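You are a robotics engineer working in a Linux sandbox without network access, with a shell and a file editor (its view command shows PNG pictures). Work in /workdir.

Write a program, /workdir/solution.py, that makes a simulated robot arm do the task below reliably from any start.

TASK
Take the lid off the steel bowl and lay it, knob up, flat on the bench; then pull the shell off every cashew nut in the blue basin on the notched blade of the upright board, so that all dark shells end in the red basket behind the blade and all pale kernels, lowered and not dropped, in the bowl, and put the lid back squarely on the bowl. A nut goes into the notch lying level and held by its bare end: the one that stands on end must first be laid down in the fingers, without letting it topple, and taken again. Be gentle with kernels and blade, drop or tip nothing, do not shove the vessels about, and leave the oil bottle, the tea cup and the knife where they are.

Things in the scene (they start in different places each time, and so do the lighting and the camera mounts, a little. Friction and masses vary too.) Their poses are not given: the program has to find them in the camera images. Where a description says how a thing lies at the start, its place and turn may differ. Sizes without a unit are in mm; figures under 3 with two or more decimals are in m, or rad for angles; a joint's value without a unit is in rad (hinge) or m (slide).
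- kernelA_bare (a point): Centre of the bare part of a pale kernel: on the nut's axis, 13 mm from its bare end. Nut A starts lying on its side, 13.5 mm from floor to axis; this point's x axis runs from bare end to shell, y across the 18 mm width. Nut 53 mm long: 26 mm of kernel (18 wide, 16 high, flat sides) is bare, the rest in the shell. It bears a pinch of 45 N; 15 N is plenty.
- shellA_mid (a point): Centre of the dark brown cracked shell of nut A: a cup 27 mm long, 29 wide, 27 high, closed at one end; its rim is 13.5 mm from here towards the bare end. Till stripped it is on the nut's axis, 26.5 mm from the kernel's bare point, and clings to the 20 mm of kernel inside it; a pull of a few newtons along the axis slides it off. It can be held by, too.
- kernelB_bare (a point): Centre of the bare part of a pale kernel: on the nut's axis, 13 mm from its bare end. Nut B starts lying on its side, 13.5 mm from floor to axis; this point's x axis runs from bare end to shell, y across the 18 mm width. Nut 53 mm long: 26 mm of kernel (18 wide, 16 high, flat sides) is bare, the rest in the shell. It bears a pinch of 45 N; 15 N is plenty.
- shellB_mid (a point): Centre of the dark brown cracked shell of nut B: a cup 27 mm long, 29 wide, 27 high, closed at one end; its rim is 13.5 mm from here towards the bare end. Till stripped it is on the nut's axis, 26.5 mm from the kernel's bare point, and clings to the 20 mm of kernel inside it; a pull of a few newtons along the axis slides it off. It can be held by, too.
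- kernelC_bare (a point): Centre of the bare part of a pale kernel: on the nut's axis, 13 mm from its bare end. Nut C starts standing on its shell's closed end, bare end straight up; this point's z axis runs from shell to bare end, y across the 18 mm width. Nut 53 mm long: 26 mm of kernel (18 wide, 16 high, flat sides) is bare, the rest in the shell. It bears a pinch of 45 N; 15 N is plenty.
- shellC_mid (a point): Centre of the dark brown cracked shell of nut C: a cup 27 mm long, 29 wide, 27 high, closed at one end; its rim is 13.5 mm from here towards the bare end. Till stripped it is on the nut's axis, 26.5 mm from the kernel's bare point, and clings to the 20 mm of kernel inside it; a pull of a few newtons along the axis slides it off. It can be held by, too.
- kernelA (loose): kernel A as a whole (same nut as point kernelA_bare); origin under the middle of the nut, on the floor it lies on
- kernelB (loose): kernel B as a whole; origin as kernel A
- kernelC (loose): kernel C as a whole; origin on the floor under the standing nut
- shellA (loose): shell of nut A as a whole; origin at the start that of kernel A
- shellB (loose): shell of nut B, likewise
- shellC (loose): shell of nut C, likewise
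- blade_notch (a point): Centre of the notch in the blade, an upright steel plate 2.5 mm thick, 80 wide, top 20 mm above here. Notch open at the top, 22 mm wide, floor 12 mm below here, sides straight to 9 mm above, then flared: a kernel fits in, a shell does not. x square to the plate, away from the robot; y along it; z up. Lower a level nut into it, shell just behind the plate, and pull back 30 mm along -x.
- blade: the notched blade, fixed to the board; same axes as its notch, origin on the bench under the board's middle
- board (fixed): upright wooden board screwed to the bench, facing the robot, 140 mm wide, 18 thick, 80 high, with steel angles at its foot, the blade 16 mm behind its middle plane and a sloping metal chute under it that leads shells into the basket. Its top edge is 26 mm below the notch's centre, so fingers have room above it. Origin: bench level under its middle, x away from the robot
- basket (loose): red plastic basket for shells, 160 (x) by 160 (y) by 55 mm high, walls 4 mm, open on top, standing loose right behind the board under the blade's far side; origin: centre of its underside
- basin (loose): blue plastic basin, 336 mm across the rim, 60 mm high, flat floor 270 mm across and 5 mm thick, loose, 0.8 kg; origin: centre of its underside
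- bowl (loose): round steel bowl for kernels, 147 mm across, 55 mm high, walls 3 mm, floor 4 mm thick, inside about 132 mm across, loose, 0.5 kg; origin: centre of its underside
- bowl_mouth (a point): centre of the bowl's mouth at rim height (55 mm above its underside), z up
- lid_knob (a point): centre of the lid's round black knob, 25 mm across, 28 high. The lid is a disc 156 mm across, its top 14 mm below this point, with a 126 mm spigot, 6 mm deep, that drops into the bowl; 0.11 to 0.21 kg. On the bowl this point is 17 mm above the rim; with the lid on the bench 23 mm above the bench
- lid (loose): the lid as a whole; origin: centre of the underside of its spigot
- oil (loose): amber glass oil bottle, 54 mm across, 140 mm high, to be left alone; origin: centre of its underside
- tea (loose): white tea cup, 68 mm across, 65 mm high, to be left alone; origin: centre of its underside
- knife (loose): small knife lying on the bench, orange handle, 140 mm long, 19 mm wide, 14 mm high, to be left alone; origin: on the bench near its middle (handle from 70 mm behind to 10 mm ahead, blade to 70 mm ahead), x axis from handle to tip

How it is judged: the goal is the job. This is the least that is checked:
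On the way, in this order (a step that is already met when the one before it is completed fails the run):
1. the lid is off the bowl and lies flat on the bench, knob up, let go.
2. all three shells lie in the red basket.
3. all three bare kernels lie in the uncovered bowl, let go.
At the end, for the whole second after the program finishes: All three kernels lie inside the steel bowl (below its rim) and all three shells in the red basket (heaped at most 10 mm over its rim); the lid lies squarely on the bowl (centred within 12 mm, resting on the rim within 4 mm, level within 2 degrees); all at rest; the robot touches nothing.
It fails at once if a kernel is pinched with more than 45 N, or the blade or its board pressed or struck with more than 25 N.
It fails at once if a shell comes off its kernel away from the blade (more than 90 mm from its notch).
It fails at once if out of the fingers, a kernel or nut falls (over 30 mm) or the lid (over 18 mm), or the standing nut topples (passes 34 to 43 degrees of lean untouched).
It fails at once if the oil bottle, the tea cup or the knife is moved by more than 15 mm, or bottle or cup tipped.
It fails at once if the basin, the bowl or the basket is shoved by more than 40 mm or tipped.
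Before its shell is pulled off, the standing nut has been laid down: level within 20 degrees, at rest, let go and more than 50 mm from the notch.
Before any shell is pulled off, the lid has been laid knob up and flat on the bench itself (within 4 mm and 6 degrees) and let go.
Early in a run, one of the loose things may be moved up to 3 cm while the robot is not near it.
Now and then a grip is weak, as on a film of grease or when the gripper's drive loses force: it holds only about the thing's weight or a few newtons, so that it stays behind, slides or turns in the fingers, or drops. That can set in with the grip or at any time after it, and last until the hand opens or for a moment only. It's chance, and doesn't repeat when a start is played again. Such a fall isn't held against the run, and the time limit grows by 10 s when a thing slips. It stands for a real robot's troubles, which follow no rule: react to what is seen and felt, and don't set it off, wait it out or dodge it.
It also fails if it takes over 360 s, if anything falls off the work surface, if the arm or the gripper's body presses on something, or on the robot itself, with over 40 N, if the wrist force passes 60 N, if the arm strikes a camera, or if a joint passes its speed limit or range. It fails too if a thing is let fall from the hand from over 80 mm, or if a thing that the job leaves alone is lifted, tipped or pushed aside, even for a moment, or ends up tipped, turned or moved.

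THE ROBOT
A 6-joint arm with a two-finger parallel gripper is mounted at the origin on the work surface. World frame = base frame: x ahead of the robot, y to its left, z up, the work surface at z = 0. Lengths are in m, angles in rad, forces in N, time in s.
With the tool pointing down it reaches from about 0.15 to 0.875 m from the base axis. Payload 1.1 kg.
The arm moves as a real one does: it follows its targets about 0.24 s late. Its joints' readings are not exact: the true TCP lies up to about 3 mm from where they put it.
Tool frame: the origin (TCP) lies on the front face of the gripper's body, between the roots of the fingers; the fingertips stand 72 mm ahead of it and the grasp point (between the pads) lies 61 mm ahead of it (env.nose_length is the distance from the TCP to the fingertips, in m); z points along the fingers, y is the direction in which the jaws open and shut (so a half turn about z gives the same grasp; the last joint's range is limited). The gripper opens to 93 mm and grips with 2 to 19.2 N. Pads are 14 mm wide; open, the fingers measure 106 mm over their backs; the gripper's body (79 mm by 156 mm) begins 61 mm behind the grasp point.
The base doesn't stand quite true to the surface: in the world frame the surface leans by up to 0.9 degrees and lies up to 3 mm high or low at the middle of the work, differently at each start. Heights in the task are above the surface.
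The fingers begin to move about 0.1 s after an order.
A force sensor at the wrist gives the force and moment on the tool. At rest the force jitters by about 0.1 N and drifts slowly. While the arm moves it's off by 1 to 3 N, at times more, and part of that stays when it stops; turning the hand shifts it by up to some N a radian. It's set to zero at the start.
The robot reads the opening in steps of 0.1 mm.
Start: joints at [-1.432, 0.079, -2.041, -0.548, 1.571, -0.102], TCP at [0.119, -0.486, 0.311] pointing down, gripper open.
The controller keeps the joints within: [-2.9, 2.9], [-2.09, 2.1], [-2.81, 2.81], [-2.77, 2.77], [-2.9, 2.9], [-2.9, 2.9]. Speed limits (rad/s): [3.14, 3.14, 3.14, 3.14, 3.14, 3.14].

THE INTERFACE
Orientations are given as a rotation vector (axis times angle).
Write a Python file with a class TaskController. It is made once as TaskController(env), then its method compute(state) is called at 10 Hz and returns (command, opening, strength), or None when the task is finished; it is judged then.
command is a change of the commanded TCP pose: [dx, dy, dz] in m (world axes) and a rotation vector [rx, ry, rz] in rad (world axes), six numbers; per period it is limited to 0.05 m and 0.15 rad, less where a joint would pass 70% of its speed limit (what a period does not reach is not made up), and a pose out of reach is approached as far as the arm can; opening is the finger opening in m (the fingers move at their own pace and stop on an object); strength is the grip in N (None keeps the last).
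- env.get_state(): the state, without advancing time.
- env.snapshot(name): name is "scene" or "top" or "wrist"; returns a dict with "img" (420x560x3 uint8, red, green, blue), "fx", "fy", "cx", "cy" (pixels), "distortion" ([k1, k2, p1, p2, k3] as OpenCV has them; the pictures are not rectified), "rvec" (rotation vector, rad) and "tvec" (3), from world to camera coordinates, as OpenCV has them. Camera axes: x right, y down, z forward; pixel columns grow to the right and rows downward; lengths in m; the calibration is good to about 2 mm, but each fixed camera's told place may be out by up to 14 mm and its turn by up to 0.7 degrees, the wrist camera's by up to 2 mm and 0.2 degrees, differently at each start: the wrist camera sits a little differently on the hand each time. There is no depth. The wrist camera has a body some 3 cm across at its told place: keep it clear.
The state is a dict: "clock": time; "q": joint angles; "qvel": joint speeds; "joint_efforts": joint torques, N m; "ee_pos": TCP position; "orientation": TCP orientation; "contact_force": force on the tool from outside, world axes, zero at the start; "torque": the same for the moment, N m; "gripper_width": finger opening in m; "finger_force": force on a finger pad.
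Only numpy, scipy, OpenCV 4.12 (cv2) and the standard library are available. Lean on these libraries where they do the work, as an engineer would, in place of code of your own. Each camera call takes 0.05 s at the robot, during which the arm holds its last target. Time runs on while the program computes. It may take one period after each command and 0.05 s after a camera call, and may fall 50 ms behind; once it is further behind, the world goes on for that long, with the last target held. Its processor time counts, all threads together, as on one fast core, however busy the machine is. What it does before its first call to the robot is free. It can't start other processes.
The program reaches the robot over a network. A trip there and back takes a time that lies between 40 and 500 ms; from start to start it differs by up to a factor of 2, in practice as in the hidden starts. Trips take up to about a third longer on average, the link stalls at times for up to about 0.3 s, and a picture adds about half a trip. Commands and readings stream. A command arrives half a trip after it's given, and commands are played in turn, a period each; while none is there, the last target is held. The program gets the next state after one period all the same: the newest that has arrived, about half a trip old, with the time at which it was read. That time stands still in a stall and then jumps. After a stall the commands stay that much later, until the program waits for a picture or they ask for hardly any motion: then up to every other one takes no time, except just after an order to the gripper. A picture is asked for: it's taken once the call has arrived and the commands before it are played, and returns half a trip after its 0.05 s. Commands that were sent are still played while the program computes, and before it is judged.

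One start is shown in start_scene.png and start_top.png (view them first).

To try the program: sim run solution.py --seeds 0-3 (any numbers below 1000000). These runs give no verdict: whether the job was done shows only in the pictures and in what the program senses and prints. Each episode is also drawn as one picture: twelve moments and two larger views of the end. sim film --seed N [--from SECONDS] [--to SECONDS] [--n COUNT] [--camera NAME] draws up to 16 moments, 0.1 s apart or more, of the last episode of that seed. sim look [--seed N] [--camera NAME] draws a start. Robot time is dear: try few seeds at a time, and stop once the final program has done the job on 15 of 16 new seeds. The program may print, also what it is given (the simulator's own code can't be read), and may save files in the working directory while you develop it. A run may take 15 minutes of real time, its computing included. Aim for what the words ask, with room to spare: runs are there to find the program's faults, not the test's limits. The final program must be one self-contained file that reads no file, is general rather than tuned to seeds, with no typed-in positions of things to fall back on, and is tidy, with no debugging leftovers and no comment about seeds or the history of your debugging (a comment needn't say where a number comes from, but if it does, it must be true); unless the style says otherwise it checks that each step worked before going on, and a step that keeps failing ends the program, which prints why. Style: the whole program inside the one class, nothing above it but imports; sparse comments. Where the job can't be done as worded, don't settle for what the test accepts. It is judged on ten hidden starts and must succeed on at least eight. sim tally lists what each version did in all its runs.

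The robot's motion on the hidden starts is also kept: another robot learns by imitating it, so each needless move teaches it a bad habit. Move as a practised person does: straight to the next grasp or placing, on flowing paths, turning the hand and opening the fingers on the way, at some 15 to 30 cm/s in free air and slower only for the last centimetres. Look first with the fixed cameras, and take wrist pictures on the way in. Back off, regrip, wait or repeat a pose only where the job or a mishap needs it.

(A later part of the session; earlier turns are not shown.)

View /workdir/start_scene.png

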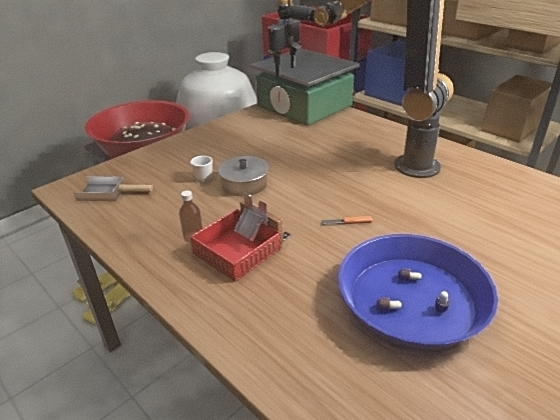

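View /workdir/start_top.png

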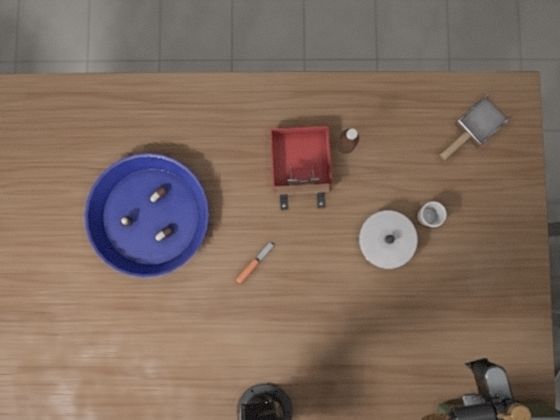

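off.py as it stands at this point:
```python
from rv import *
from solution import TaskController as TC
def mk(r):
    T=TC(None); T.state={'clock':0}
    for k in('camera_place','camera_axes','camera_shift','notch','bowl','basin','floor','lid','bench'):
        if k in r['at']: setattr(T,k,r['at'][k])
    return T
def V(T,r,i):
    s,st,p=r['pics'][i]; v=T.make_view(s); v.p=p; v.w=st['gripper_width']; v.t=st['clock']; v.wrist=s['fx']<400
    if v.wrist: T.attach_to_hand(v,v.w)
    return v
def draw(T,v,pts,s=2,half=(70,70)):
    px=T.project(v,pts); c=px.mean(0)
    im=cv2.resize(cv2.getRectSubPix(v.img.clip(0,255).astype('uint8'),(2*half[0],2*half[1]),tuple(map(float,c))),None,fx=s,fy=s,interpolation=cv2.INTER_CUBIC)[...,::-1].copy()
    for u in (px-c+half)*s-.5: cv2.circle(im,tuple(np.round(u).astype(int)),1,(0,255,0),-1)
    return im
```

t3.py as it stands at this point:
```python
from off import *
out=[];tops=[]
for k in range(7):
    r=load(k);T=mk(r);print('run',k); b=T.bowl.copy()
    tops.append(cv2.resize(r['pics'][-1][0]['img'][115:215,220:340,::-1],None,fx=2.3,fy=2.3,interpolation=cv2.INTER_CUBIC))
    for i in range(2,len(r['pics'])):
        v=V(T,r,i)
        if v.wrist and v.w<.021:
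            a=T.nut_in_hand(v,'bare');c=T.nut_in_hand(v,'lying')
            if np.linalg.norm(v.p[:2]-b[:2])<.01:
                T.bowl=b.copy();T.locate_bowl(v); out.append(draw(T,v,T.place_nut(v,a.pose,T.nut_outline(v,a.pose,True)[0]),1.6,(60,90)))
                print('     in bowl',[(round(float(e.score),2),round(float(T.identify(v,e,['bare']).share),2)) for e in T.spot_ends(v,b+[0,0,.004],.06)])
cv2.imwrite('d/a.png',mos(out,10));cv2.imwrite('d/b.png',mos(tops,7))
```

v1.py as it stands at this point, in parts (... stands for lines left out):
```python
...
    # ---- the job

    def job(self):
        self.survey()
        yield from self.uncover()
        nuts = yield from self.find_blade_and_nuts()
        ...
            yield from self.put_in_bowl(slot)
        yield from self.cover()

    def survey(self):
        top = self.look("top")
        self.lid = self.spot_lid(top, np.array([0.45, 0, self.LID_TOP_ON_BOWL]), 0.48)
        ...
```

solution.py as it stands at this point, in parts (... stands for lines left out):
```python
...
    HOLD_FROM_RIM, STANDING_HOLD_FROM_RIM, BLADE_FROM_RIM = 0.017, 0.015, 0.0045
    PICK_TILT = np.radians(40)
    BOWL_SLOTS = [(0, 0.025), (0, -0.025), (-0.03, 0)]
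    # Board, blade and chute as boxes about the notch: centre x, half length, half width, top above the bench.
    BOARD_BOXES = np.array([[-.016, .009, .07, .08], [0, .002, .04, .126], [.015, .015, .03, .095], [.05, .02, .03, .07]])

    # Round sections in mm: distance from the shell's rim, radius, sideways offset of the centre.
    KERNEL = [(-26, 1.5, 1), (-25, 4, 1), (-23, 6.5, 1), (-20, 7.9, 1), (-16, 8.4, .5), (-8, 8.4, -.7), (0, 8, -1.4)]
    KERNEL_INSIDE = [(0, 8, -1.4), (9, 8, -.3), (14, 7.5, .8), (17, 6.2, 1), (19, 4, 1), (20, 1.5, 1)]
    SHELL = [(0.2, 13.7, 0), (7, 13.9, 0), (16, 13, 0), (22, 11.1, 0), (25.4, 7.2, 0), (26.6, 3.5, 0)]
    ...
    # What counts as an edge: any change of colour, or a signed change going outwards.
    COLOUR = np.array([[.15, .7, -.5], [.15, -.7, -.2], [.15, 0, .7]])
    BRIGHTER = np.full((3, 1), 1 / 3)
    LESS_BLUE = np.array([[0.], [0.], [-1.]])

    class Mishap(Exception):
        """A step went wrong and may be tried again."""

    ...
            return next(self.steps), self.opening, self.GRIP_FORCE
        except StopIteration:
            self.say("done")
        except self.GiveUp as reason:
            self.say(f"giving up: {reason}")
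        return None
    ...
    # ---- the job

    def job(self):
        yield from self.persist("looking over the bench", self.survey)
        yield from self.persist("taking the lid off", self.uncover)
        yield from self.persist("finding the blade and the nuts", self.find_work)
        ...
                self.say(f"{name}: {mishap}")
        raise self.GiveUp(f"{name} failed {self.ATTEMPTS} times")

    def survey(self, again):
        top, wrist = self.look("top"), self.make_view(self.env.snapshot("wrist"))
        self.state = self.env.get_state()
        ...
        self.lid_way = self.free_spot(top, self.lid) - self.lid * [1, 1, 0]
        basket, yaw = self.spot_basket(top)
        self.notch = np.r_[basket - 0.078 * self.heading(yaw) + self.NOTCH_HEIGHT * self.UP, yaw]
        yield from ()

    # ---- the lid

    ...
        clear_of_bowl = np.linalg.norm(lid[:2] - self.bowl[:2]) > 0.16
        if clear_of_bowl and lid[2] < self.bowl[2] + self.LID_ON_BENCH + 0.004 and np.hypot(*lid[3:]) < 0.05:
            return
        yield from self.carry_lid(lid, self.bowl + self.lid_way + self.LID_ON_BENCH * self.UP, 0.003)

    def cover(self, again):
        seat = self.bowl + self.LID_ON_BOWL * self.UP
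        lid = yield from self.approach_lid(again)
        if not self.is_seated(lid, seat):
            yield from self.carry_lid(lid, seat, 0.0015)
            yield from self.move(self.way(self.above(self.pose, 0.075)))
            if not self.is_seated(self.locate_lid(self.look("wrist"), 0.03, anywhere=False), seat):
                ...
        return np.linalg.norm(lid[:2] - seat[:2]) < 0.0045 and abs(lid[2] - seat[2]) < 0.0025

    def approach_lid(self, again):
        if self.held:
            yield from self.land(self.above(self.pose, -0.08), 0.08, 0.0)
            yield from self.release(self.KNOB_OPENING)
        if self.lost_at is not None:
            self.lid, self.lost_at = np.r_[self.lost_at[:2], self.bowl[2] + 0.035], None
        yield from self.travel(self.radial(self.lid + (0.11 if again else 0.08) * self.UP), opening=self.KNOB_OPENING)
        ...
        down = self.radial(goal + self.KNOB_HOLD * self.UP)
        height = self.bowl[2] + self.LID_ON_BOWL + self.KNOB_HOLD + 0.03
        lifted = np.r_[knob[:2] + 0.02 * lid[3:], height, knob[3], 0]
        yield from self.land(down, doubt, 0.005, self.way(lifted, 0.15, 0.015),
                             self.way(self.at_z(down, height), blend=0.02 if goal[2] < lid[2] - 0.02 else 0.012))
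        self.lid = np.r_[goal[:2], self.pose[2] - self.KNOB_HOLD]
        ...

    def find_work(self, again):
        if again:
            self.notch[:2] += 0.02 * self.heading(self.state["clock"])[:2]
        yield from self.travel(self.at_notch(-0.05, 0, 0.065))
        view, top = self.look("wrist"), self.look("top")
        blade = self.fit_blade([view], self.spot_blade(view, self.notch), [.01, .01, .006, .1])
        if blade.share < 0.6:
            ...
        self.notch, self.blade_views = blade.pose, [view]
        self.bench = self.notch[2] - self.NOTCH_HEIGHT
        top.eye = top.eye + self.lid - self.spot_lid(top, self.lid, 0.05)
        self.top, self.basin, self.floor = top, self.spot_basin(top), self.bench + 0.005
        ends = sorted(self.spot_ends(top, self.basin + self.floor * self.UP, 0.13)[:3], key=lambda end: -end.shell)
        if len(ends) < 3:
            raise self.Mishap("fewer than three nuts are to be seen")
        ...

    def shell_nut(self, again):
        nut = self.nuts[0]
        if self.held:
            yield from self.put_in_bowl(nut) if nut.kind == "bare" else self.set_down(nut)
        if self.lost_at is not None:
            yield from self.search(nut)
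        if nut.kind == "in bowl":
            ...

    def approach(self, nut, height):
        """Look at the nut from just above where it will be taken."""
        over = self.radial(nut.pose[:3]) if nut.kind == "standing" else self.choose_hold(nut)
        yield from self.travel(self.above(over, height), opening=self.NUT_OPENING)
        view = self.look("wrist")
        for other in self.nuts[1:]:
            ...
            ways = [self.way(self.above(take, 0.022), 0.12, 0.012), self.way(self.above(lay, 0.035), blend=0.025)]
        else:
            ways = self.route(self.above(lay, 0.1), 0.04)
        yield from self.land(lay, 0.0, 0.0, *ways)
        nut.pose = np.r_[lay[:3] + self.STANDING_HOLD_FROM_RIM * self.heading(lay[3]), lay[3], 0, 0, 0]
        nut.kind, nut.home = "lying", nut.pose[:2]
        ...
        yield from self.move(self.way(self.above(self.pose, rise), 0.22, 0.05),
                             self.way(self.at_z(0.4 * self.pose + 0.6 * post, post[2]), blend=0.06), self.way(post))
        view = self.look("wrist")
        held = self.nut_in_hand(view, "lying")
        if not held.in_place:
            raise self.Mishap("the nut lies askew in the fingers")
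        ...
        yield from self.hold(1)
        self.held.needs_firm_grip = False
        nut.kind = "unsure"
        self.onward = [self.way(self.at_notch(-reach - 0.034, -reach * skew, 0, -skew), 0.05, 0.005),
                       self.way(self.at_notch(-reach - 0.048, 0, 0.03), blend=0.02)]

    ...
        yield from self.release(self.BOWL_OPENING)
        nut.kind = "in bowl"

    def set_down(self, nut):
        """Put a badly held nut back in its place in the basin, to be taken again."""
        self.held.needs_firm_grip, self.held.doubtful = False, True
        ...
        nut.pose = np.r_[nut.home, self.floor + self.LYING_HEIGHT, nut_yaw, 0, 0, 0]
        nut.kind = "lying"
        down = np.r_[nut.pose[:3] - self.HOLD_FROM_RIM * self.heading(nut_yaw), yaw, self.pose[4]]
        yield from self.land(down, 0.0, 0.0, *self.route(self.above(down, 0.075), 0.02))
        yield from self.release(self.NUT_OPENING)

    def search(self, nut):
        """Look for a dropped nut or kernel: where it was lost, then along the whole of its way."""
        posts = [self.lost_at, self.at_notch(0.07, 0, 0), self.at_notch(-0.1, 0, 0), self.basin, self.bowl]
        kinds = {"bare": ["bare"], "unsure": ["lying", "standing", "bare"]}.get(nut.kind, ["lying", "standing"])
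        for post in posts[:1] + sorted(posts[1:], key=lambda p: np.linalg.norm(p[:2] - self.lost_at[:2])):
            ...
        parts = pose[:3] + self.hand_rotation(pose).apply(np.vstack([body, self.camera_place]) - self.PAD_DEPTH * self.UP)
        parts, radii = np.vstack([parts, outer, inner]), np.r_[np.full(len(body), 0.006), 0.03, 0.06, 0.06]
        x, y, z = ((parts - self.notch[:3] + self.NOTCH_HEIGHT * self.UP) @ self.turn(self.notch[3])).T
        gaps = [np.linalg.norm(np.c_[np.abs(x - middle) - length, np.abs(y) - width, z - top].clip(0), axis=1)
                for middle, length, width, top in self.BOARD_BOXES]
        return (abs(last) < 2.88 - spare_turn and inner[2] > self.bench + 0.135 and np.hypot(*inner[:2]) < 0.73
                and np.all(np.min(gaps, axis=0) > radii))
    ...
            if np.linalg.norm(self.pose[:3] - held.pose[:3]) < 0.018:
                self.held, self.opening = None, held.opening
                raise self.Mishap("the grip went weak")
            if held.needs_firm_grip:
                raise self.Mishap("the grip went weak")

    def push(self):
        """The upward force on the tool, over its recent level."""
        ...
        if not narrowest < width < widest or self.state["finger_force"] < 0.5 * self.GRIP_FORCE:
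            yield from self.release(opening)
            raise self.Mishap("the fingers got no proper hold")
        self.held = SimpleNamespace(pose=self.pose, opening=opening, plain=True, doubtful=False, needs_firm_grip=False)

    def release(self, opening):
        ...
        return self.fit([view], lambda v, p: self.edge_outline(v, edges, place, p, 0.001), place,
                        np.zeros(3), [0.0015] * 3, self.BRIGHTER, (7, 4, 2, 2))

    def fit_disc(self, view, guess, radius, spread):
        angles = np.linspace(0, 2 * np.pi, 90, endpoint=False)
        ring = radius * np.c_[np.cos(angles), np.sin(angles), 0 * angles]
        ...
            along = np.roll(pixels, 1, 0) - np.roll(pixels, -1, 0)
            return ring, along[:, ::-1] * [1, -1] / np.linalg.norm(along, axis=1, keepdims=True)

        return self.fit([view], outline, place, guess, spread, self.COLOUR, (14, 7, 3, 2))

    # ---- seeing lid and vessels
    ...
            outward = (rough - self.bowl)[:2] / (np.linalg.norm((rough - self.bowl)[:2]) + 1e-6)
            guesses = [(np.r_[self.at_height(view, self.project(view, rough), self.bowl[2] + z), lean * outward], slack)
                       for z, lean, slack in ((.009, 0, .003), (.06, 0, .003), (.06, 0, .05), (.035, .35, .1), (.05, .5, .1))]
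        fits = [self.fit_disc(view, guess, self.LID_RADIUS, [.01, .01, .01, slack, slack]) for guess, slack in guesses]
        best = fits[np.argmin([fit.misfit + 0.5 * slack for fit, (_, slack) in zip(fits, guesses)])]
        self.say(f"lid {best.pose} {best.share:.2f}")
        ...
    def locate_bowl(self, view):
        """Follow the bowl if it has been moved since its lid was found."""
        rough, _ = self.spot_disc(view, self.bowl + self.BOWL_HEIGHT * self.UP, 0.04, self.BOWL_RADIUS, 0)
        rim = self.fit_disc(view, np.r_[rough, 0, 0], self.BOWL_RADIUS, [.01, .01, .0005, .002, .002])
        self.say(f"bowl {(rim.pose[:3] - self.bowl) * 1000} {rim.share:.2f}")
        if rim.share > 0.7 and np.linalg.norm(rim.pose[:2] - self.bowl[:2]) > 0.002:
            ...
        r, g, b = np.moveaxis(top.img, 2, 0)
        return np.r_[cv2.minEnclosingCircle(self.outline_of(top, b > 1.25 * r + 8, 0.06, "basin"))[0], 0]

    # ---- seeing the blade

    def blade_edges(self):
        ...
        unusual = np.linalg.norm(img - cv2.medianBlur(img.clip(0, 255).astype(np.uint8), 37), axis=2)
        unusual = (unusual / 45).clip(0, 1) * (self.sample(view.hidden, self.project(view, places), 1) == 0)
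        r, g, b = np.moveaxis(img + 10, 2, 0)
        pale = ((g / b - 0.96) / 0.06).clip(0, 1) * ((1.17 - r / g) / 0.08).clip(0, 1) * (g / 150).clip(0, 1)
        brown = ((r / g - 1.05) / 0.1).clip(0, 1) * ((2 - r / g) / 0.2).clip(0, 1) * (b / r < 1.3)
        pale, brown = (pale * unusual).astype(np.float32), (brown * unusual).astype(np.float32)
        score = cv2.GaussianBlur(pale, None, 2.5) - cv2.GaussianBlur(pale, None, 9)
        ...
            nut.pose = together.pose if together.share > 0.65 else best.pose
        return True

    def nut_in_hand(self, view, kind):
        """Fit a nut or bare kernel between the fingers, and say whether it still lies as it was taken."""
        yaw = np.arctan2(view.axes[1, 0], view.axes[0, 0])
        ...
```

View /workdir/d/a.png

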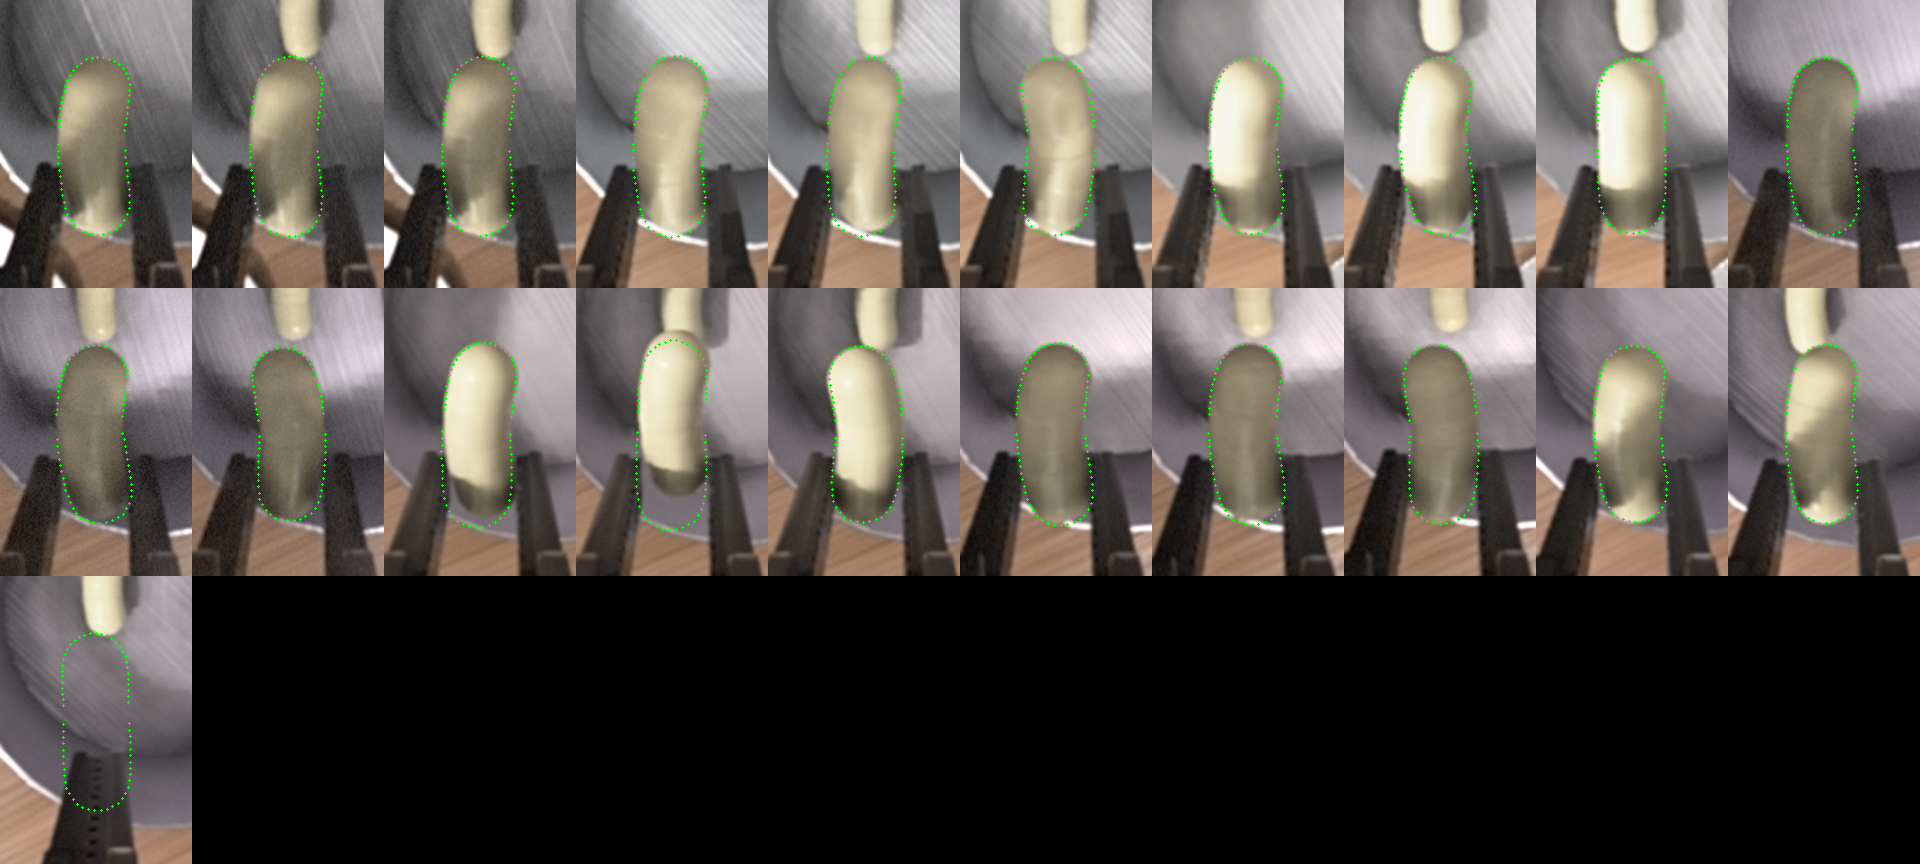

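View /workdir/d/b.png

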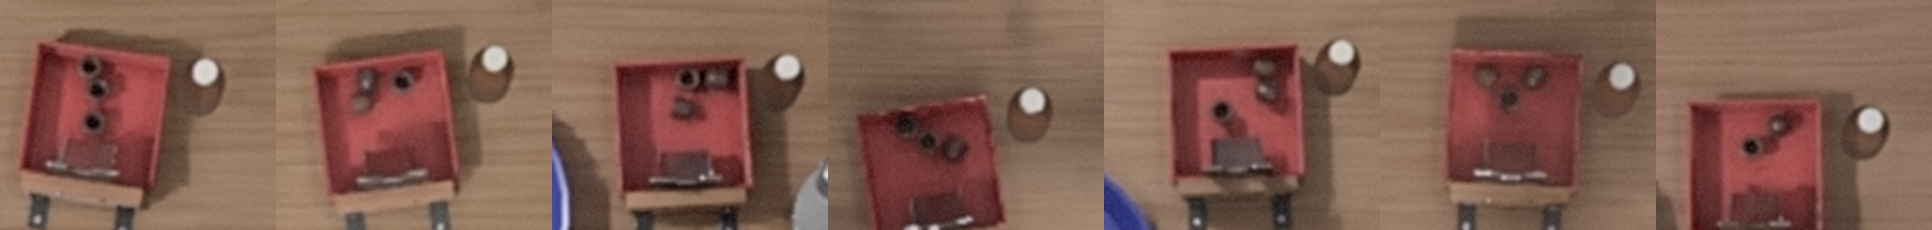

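```bash
cd /workdir; cat > ed.py <<'E'
def edit(*pairs):
    s=open('/workdir/solution.py').read()
    for a,b in pairs:
        if isinstance(a,tuple):
            i=s.index(a[0]); j=s.index(a[1],i) if a[1] else len(s); s=s[:i]+b+s[j:]
        else:
            assert s.count(a)==1,(s.count(a),a); s=s.replace(a,b)
    open('/workdir/solution.py','w').write(s)
E
python3 - <<'E'
from ed import edit
edit(
(("    # Board, blade and chute as","\n    # Round sections"),'''    # Board, blade and chute as boxes in the notch's axes: centre x, centre y, half length, half width, height.
    BOARD_BOXES = [(-.016, 0, .009, .07, .08), (0, 0, .002, .04, .126), (.015, 0, .015, .03, .095), (.04, 0, .01, .03, .07)]
'''),
("    LESS_BLUE = np.array([[0.], [0.], [-1.]])\n","    LESS_BLUE = np.array([[0.], [0.], [-1.]])\n    WARMER = np.array([[1.], [0.], [-1.]])\n"),
("except self.GiveUp as reason:","except (self.GiveUp, self.Mishap) as reason:"),
('yield from self.persist("looking over the bench", self.survey)','self.survey()'),
("def survey(self, again):","def survey(self):"),("        yield from ()\n",""),
("self.LID_ON_BENCH * self.UP, 0.003)","self.LID_ON_BENCH * self.UP, 0.004)"),
("carry_lid(lid, seat, 0.0015)","carry_lid(lid, seat, 0.0)"),
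("self.land(down, doubt, 0.005, ","self.land(down, doubt, "),
('''        if self.held:
            yield from self.land(self.above(self.pose, -0.08), 0.08, 0.0)
            yield from self.release(self.KNOB_OPENING)
''',''),
('''        if again:
            self.notch[:2] += 0.02 * self.heading(self.state["clock"])[:2]
        yield from self.travel(self.at_notch(-0.05, 0, 0.065))''','''        yield from self.travel(self.at_notch(-0.02, 0, 0.1) if again else self.at_notch(-0.05, 0, 0.065))'''),
("        self.top, self.basin, self.floor = top, self.spot_basin(top), self.bench + 0.005\n","        self.basin, self.floor = self.spot_basin(top), self.bench + 0.005\n        self.obstacles = [*self.BOARD_BOXES, (*self.spot_bottle(top), 0.03, 0.03, 0.142)]\n"),
('yield from self.put_in_bowl(nut) if nut.kind == "bare" else self.set_down(nut)','yield from self.set_down(nut) if nut.kind == "lying" else self.put_in_bowl(nut)'),
('''        over = self.radial(nut.pose[:3]) if nut.kind == "standing" else self.choose_hold(nut)
''','''        over = np.r_[nut.pose[:3], self.pose[3], 0] if nut.kind == "standing" else self.choose_hold(nut)
'''),
("self.land(lay, 0.0, 0.0, *ways)","self.land(lay, 0.0, *ways)"),
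(("        self.onward = [","    def set_down"),'''        yield from self.move(self.way(self.at_notch(-reach - 0.034, -reach * skew, 0, -skew), 0.05, 0.005),
                             self.way(self.at_notch(-reach - 0.048, 0, 0.03), blend=0.02), self.way(self.over_bowl()))

    def over_bowl(self):
        return self.radial(self.bowl + 0.12 * self.UP)

    def put_in_bowl(self, nut):
        if np.linalg.norm(self.pose - self.over_bowl()) > 0.001:
            yield from self.travel(self.over_bowl())
        view = self.look("wrist")
        held = self.nut_in_hand(view, ["bare", "lying"] if nut.kind == "unsure" else ["bare"])
        nut.kind = held.kind if held.share > 0.5 else "bare"
        if nut.kind == "lying":
            raise self.Mishap("the shell is still on")
        self.held.doubtful |= not held.in_place
        self.locate_bowl(view)
        x, y = self.BOWL_SLOTS[-len(self.nuts)]
        down = np.r_[self.bowl + self.turn(self.pose[3]) @ [x, y, 0.0045 + self.BARE_HEIGHT], self.pose[3], 0]
        yield from self.land(down, 0.0, self.way(self.above(down, 0.065), blend=0.03))
        yield from self.release(self.BOWL_OPENING)
        nut.kind = "in bowl"

'''),
('held = self.nut_in_hand(view, "lying")','held = self.nut_in_hand(view, ["lying"])'),
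("self.land(down, 0.0, 0.0, *self.route","self.land(down, 0.0, *self.route"),
('''        posts = [self.lost_at,''','''        offset = self.lost_at - self.bowl
        if nut.kind == "bare" and np.hypot(*offset[:2]) < 0.05 and offset[2] < self.BOWL_HEIGHT:
            nut.kind, self.lost_at = "in bowl", None
            return
        posts = [self.lost_at,'''),
('''np.c_[np.abs(x - middle) - length, np.abs(y) - width, z - top].clip(0), axis=1)
                for middle, length, width, top in self.BOARD_BOXES]''','''np.c_[np.abs(x - at_x) - length, np.abs(y - at_y) - width, z - top].clip(0), axis=1)
                for at_x, at_y, length, width, top in self.obstacles]'''),
('''            if held.needs_firm_grip:
''','''            if held.needs_firm_grip:
                held.needs_firm_grip = False
'''),
(("    def land(","    def grip("),'''    def land(self, down, doubt, *ways):
        """Follow the ways and lower the held thing to down, feeling for the touch within doubt of it."""
        speed = 0.008
        for pose in self.plan_path([*ways, self.way(self.above(down, doubt + 0.012), 0.2),
                                    self.way(self.above(down, doubt), 0.04)]):
            if self.held.doubtful and pose[2] < down[2] + 0.025 and np.linalg.norm(pose[:2] - down[:2]) < 0.003:
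                speed = 0.015
                break
            yield from self.step_to(pose)
        while self.pose[2] > down[2] - doubt + 1e-4:
            touch = self.measured_point()[2]
            if self.push() > 3.5 and touch < self.pose[2] + 0.012:
                yield from self.step_to(self.at_z(down, max(self.pose[2], touch - 0.001)))
                break
            yield from self.step_to(self.at_z(down, max(self.pose[2] - speed * self.PERIOD, down[2] - doubt)))

'''),
('''        self.held = SimpleNamespace(pose''','''        # Commands are relative, so take the chance of a standstill to drop what error has gathered.
        self.pose = np.r_[self.measured_point()[:2], self.pose[2:]]
        self.held = SimpleNamespace(pose'''),
("def fit_disc(self, view, guess, radius, spread):","def fit_disc(self, view, guess, radius, spread, tint):"),
("guess, spread, self.COLOUR, (14, 7, 3, 2))","guess, spread, tint, (14, 7, 3, 2))"),
("[.01, .01, .01, slack, slack]) for guess, slack in guesses]","[.01, .01, .01, slack, slack], self.COLOUR)\n                for guess, slack in guesses]"),
("[.01, .01, .0005, .002, .002])","[.01, .01, .0005, .002, .002], self.WARMER)"),
("> 0.002:\n            self.bowl","> 0.003:\n            self.bowl"),
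("    # ---- seeing the blade",'''    def spot_bottle(self, top):
        """Where the bottle's white cap is, beside the basket, in the notch's axes."""
        img, places = self.plan_view(top, self.at_notch(0.1, 0, 0.034)[:3], 0.24, 0.004)
        x, y, _ = np.moveaxis((places - self.notch[:3]) @ self.turn(self.notch[3]), 2, 0)
        white = img.min(2)
        score = (cv2.GaussianBlur(white, None, 2) - cv2.GaussianBlur(white, None, 6)) * (x > 0.03) * (np.abs(y) < 0.22)
        cell = np.unravel_index(score.argmax(), score.shape)
        return x[cell], y[cell]

    # ---- seeing the blade'''),
("        pale = ((g / b - 0.96) / 0.06).clip(0, 1) * ((1.17 - r / g) / 0.08).clip(0, 1) * (g / 150).clip(0, 1)\n",
"        yellow = ((g / b - np.interp(g, [210, 250], [1.02, 0.97])) / 0.06).clip(0, 1)\n        pale = yellow * ((1.17 - r / g) / 0.08).clip(0, 1) * (g / 130).clip(0, 1)\n"),
(("    def nut_in_hand",None),'''    def nut_in_hand(self, view, kinds):
        """Fit the nut or bare kernel between the fingers, and say whether it still lies as it was taken."""
        yaw = np.arctan2(view.axes[1, 0], view.axes[0, 0])
        pads = view.tcp + view.axes[:, 2] * self.PAD_DEPTH
        fits = []
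        for pitch, slide in product((0, 0.35, 0.7, -0.35), (0, 0.005, 0.01)):
            guess = np.r_[pads + self.turn(yaw, pitch)[:, 0] * (self.HOLD_FROM_RIM + slide), yaw, pitch, 0, 0]
            fits += [self.fit_nut([view], guess, kind, [.004, .004, .003, .1, .1, 1, 1]) for kind in kinds]
            fit = min(fits, key=lambda fit: fit.misfit)
            if fit.share > 0.65:
                break
        x, _, z = (fit.pose[:3] - pads) @ view.axes - [self.HOLD_FROM_RIM, 0, 0]
        across_sight = 0.89 * x + 0.45 * z
        fit.skew = fit.pose[3] - yaw
        fit.in_place = (fit.share > 0.5 and -0.0023 < across_sight < 0.0035 and abs(z) < 0.005
                        and abs(fit.pose[4]) < 0.2 and abs(fit.skew) < 0.2)
        self.say(f"held {fit.kind} {x * 1000:.1f} {z * 1000:.1f} {across_sight * 1000:.1f} {fit.skew:.2f} {fit.pose[4]:.2f} {fit.share:.2f}")
        return fit
'''))
E
cat > t3.py <<'E'
from off import *
for k in range(7):
    r=load(k);T=mk(r);print('run',k); b=T.bowl.copy(); T.bench=T.notch[2]-.106
    top=V(T,r,4); top.eye=top.eye+T.notch[:3]*0
    print(T.spot_bottle(top),[(round(float(e.score),2),round(float(e.shell),2)) for e in T.spot_ends(top,T.spot_basin(top)+[0,0,T.floor],.13)])
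    for i in range(2,len(r['pics'])):
        v=V(T,r,i)
        if v.wrist and v.w<.021 and np.linalg.norm(v.p[:2]-b[:2])<.01:
                T.bowl=b.copy();T.locate_bowl(v)
                print('     in bowl',[(round(float(e.score),2),round(float(T.identify(v,e,['bare']).share),2)) for e in T.spot_ends(v,b+[0,0,.004],.06)])
        elif v.wrist and v.w>.03:
            c=np.r_[v.p[:2],T.bench+.003]; F=[T.identify(v,e,['lying','standing','bare']) for e in T.spot_ends(v,c,.17)]
            print('   ',i,[(f.kind[0],'basin' if T.in_basin(f.pose) else 'bowl' if np.linalg.norm(f.pose[:2]-b[:2])<.07 else 'ELSE',round(float(f.share),2)) for f in F if f.share>.45])
E
python3 t3.py
```

```text
run 0
(np.float64(0.13343185446078668), np.float64(-0.11635424834234785)) [(0.56, 0.75), (0.43, 0.82), (0.28, 0.01)]
    2 [('b', 'ELSE', 0.85), ('b', 'ELSE', 0.52)]
    3 []
    5 [('l', 'basin', 0.97), ('s', 'basin', 0.81), ('l', 'basin', 1.0)]
   0.0 s  bowl [ 0.175   0.1845 54.6807] 0.97
     in bowl [(0.6, 0.42)]
    8 [('l', 'basin', 0.94)]
   0.0 s  bowl [ 0.16   0.132 54.738] 0.97
     in bowl [(0.61, 0.96), (0.57, 0.43), (0.29, 0.18)]
    11 [('s', 'basin', 0.88)]
    12 [('l', 'basin', 0.99)]
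   0.0 s  bowl [ 0.1173  0.1985 54.7281] 0.99
     in bowl [(0.63, 1.0), (0.61, 0.99), (0.57, 0.41), (0.28, 0.28), (0.27, 0.25)]
    15 [('b', 'ELSE', 0.7), ('b', 'bowl', 0.84), ('b', 'ELSE', 0.46)]
    16 [('b', 'ELSE', 0.45), ('b', 'ELSE', 0.46), ('b', 'ELSE', 0.53)]
run 1
(np.float64(0.10819340853186728), np.float64(-0.10953021526788809)) [(0.55, 0.45), (0.43, 0.72), (0.35, 0.01)]
    2 []
    3 [('b', 'ELSE', 0.75), ('l', 'ELSE', 0.61)]
    5 [('l', 'basin', 0.99), ('l', 'basin', 1.0), ('b', 'ELSE', 0.57)]
   0.0 s  bowl [ 0.2049  0.0831 55.0511] 1.00
     in bowl [(0.55, 0.38)]
    8 [('s', 'basin', 0.83), ('l', 'basin', 0.96)]
   0.0 s  bowl [ 0.2164  0.0889 55.0246] 1.00
     in bowl [(0.61, 0.9), (0.53, 0.38), (0.26, 0.17)]
    11 [('s', 'basin', 0.85)]
    12 [('l', 'basin', 1.0)]
   0.0 s  bowl [ 0.184   0.1023 55.0446] 1.00
     in bowl [(0.62, 0.93), (0.6, 0.88), (0.52, 0.21), (0.22, 0.22), (0.22, 0.23)]
    15 []
    16 []
run 2
(np.float64(0.13630577717048434), np.float64(-0.11863342928553965)) [(0.52, 0.63), (0.45, 0.54)]
    2 []
    3 []
    5 [('b', 'basin', 0.56), ('l', 'basin', 0.96), ('l', 'basin', 0.95)]
   0.0 s  bowl [-0.5964 -0.7132 54.7822] 0.96
     in bowl [(0.54, 0.39), (0.27, 0.21)]
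    8 [('l', 'basin', 1.0)]
   0.0 s  bowl [-0.6341 -0.6947 54.7962] 0.96
     in bowl [(0.62, 1.0), (0.48, 0.18), (0.33, 0.1), (0.27, 0.22)]
    11 [('s', 'basin', 0.94), ('l', 'basin', 0.56)]
    12 [('l', 'basin', 0.99)]
   0.0 s  bowl [-0.6047 -0.6937 54.7386] 0.94
     in bowl [(0.62, 1.0), (0.61, 1.0), (0.5, 0.23), (0.36, 0.12), (0.2, 0.58)]
    15 [('b', 'bowl', 0.51)]
    16 []
run 3
(np.float64(0.11153332183604071), np.float64(-0.11977888999079218)) [(0.55, 0.61), (0.42, 0.0), (0.36, 0.71)]
    2 [('b', 'ELSE', 0.63), ('b', 'ELSE', 0.52)]
    3 [('b', 'ELSE', 0.69), ('b', 'ELSE', 0.75)]
    5 [('l', 'basin', 0.95), ('s', 'basin', 0.76), ('l', 'ELSE', 0.61)]
   0.0 s  bowl [ 0.0882 -0.003  54.9416] 1.00
     in bowl [(0.47, 0.27), (0.32, 0.32)]
    8 [('l', 'basin', 1.0), ('s', 'basin', 0.8), ('l', 'basin', 0.56)]
   0.0 s  bowl [ 0.1306  0.0076 54.9023] 1.00
     in bowl [(0.6, 0.78), (0.47, 0.11), (0.32, 0.03)]
    11 [('s', 'basin', 0.86), ('b', 'ELSE', 0.57), ('l', 'ELSE', 0.45)]
    12 [('l', 'basin', 1.0)]
   0.0 s  bowl [ 0.0676  0.0096 54.9008] 1.00
     in bowl [(0.6, 0.88), (0.6, 0.96), (0.49, 0.18), (0.29, 0.32), (0.25, 0.25), (0.22, 0.29)]
    15 []
    16 []
run 4
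(np.float64(0.12481543207567482), np.float64(-0.1295846994474948)) [(0.5, 0.79), (0.48, 0.71), (0.28, 0.01)]
    2 [('b', 'ELSE', 0.83)]
    3 []
    5 [('l', 'basin', 0.96), ('s', 'basin', 1.0), ('l', 'basin', 1.0)]
   0.0 s  bowl [-0.1583 -0.0974 54.7066] 1.00
     in bowl [(0.56, 0.45), (0.32, 0.12)]
    8 [('l', 'basin', 0.92)]
   0.0 s  bowl [-0.1729 -0.107  54.7287] 1.00
     in bowl [(0.56, 0.44), (0.54, 0.5), (0.33, 0.28)]
    11 [('s', 'basin', 0.97), ('l', 'basin', 0.54)]
    12 [('l', 'basin', 1.0)]
   0.0 s  bowl [-0.1664 -0.0682 54.7405] 1.00
     in bowl [(0.63, 1.0), (0.57, 0.55), (0.49, 0.21), (0.33, 0.12), (0.3, 0.18)]
    15 []
    16 [('b', 'ELSE', 0.57)]
run 5
(np.float64(0.11240499791855596), np.float64(-0.12363703339469365)) [(0.49, 0.79), (0.36, 0.65), (0.25, 0.0)]
    2 [('b', 'ELSE', 0.5)]
    3 [('b', 'ELSE', 0.84)]
    5 [('s', 'basin', 1.0), ('l', 'basin', 0.99), ('l', 'basin', 0.97)]
   0.0 s  bowl [ 0.1394  0.1238 54.8892] 0.99
     in bowl [(0.41, 0.36)]
    8 [('s', 'basin', 0.77), ('l', 'basin', 1.0), ('b', 'ELSE', 0.62)]
   0.0 s  bowl [ 0.1309  0.1359 54.9244] 1.00
     in bowl [(0.6, 0.65), (0.32, 0.33), (0.26, 0.2), (0.2, 0.13)]
    11 [('l', 'basin', 0.62), ('s', 'basin', 0.92)]
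    12 [('l', 'basin', 1.0)]
   0.0 s  bowl [ 0.1178  0.1283 54.8888] 0.96
     in bowl [(0.6, 0.94), (0.59, 0.93), (0.36, 0.27), (0.3, 0.43), (0.24, 0.31)]
    15 [('b', 'bowl', 0.87)]
    16 [('b', 'bowl', 0.46)]
run 6
(np.float64(0.11278741226462903), np.float64(-0.1279237354347284)) [(0.5, 0.4), (0.44, 0.69), (0.25, 0.0)]
    2 []
    3 []
    5 [('s', 'basin', 0.86), ('l', 'basin', 0.99), ('l', 'basin', 0.96)]
   0.0 s  bowl [ 0.0607  0.3223 54.8546] 1.00
     in bowl [(0.58, 0.5)]
    8 [('s', 'basin', 0.82), ('l', 'basin', 1.0)]
   0.0 s  bowl [ 0.1544  0.3123 54.853 ] 1.00
     in bowl [(0.62, 0.74), (0.53, 0.48), (0.23, 0.24)]
    11 [('s', 'basin', 0.89), ('l', 'basin', 0.5)]
    12 []
   0.0 s  bowl [ 0.0941  0.2877 54.8599] 1.00
     in bowl [(0.63, 1.0), (0.63, 1.0), (0.26, 0.07)]
    15 [('b', 'ELSE', 0.57)]
    16 [('b', 'ELSE', 0.5)]
```

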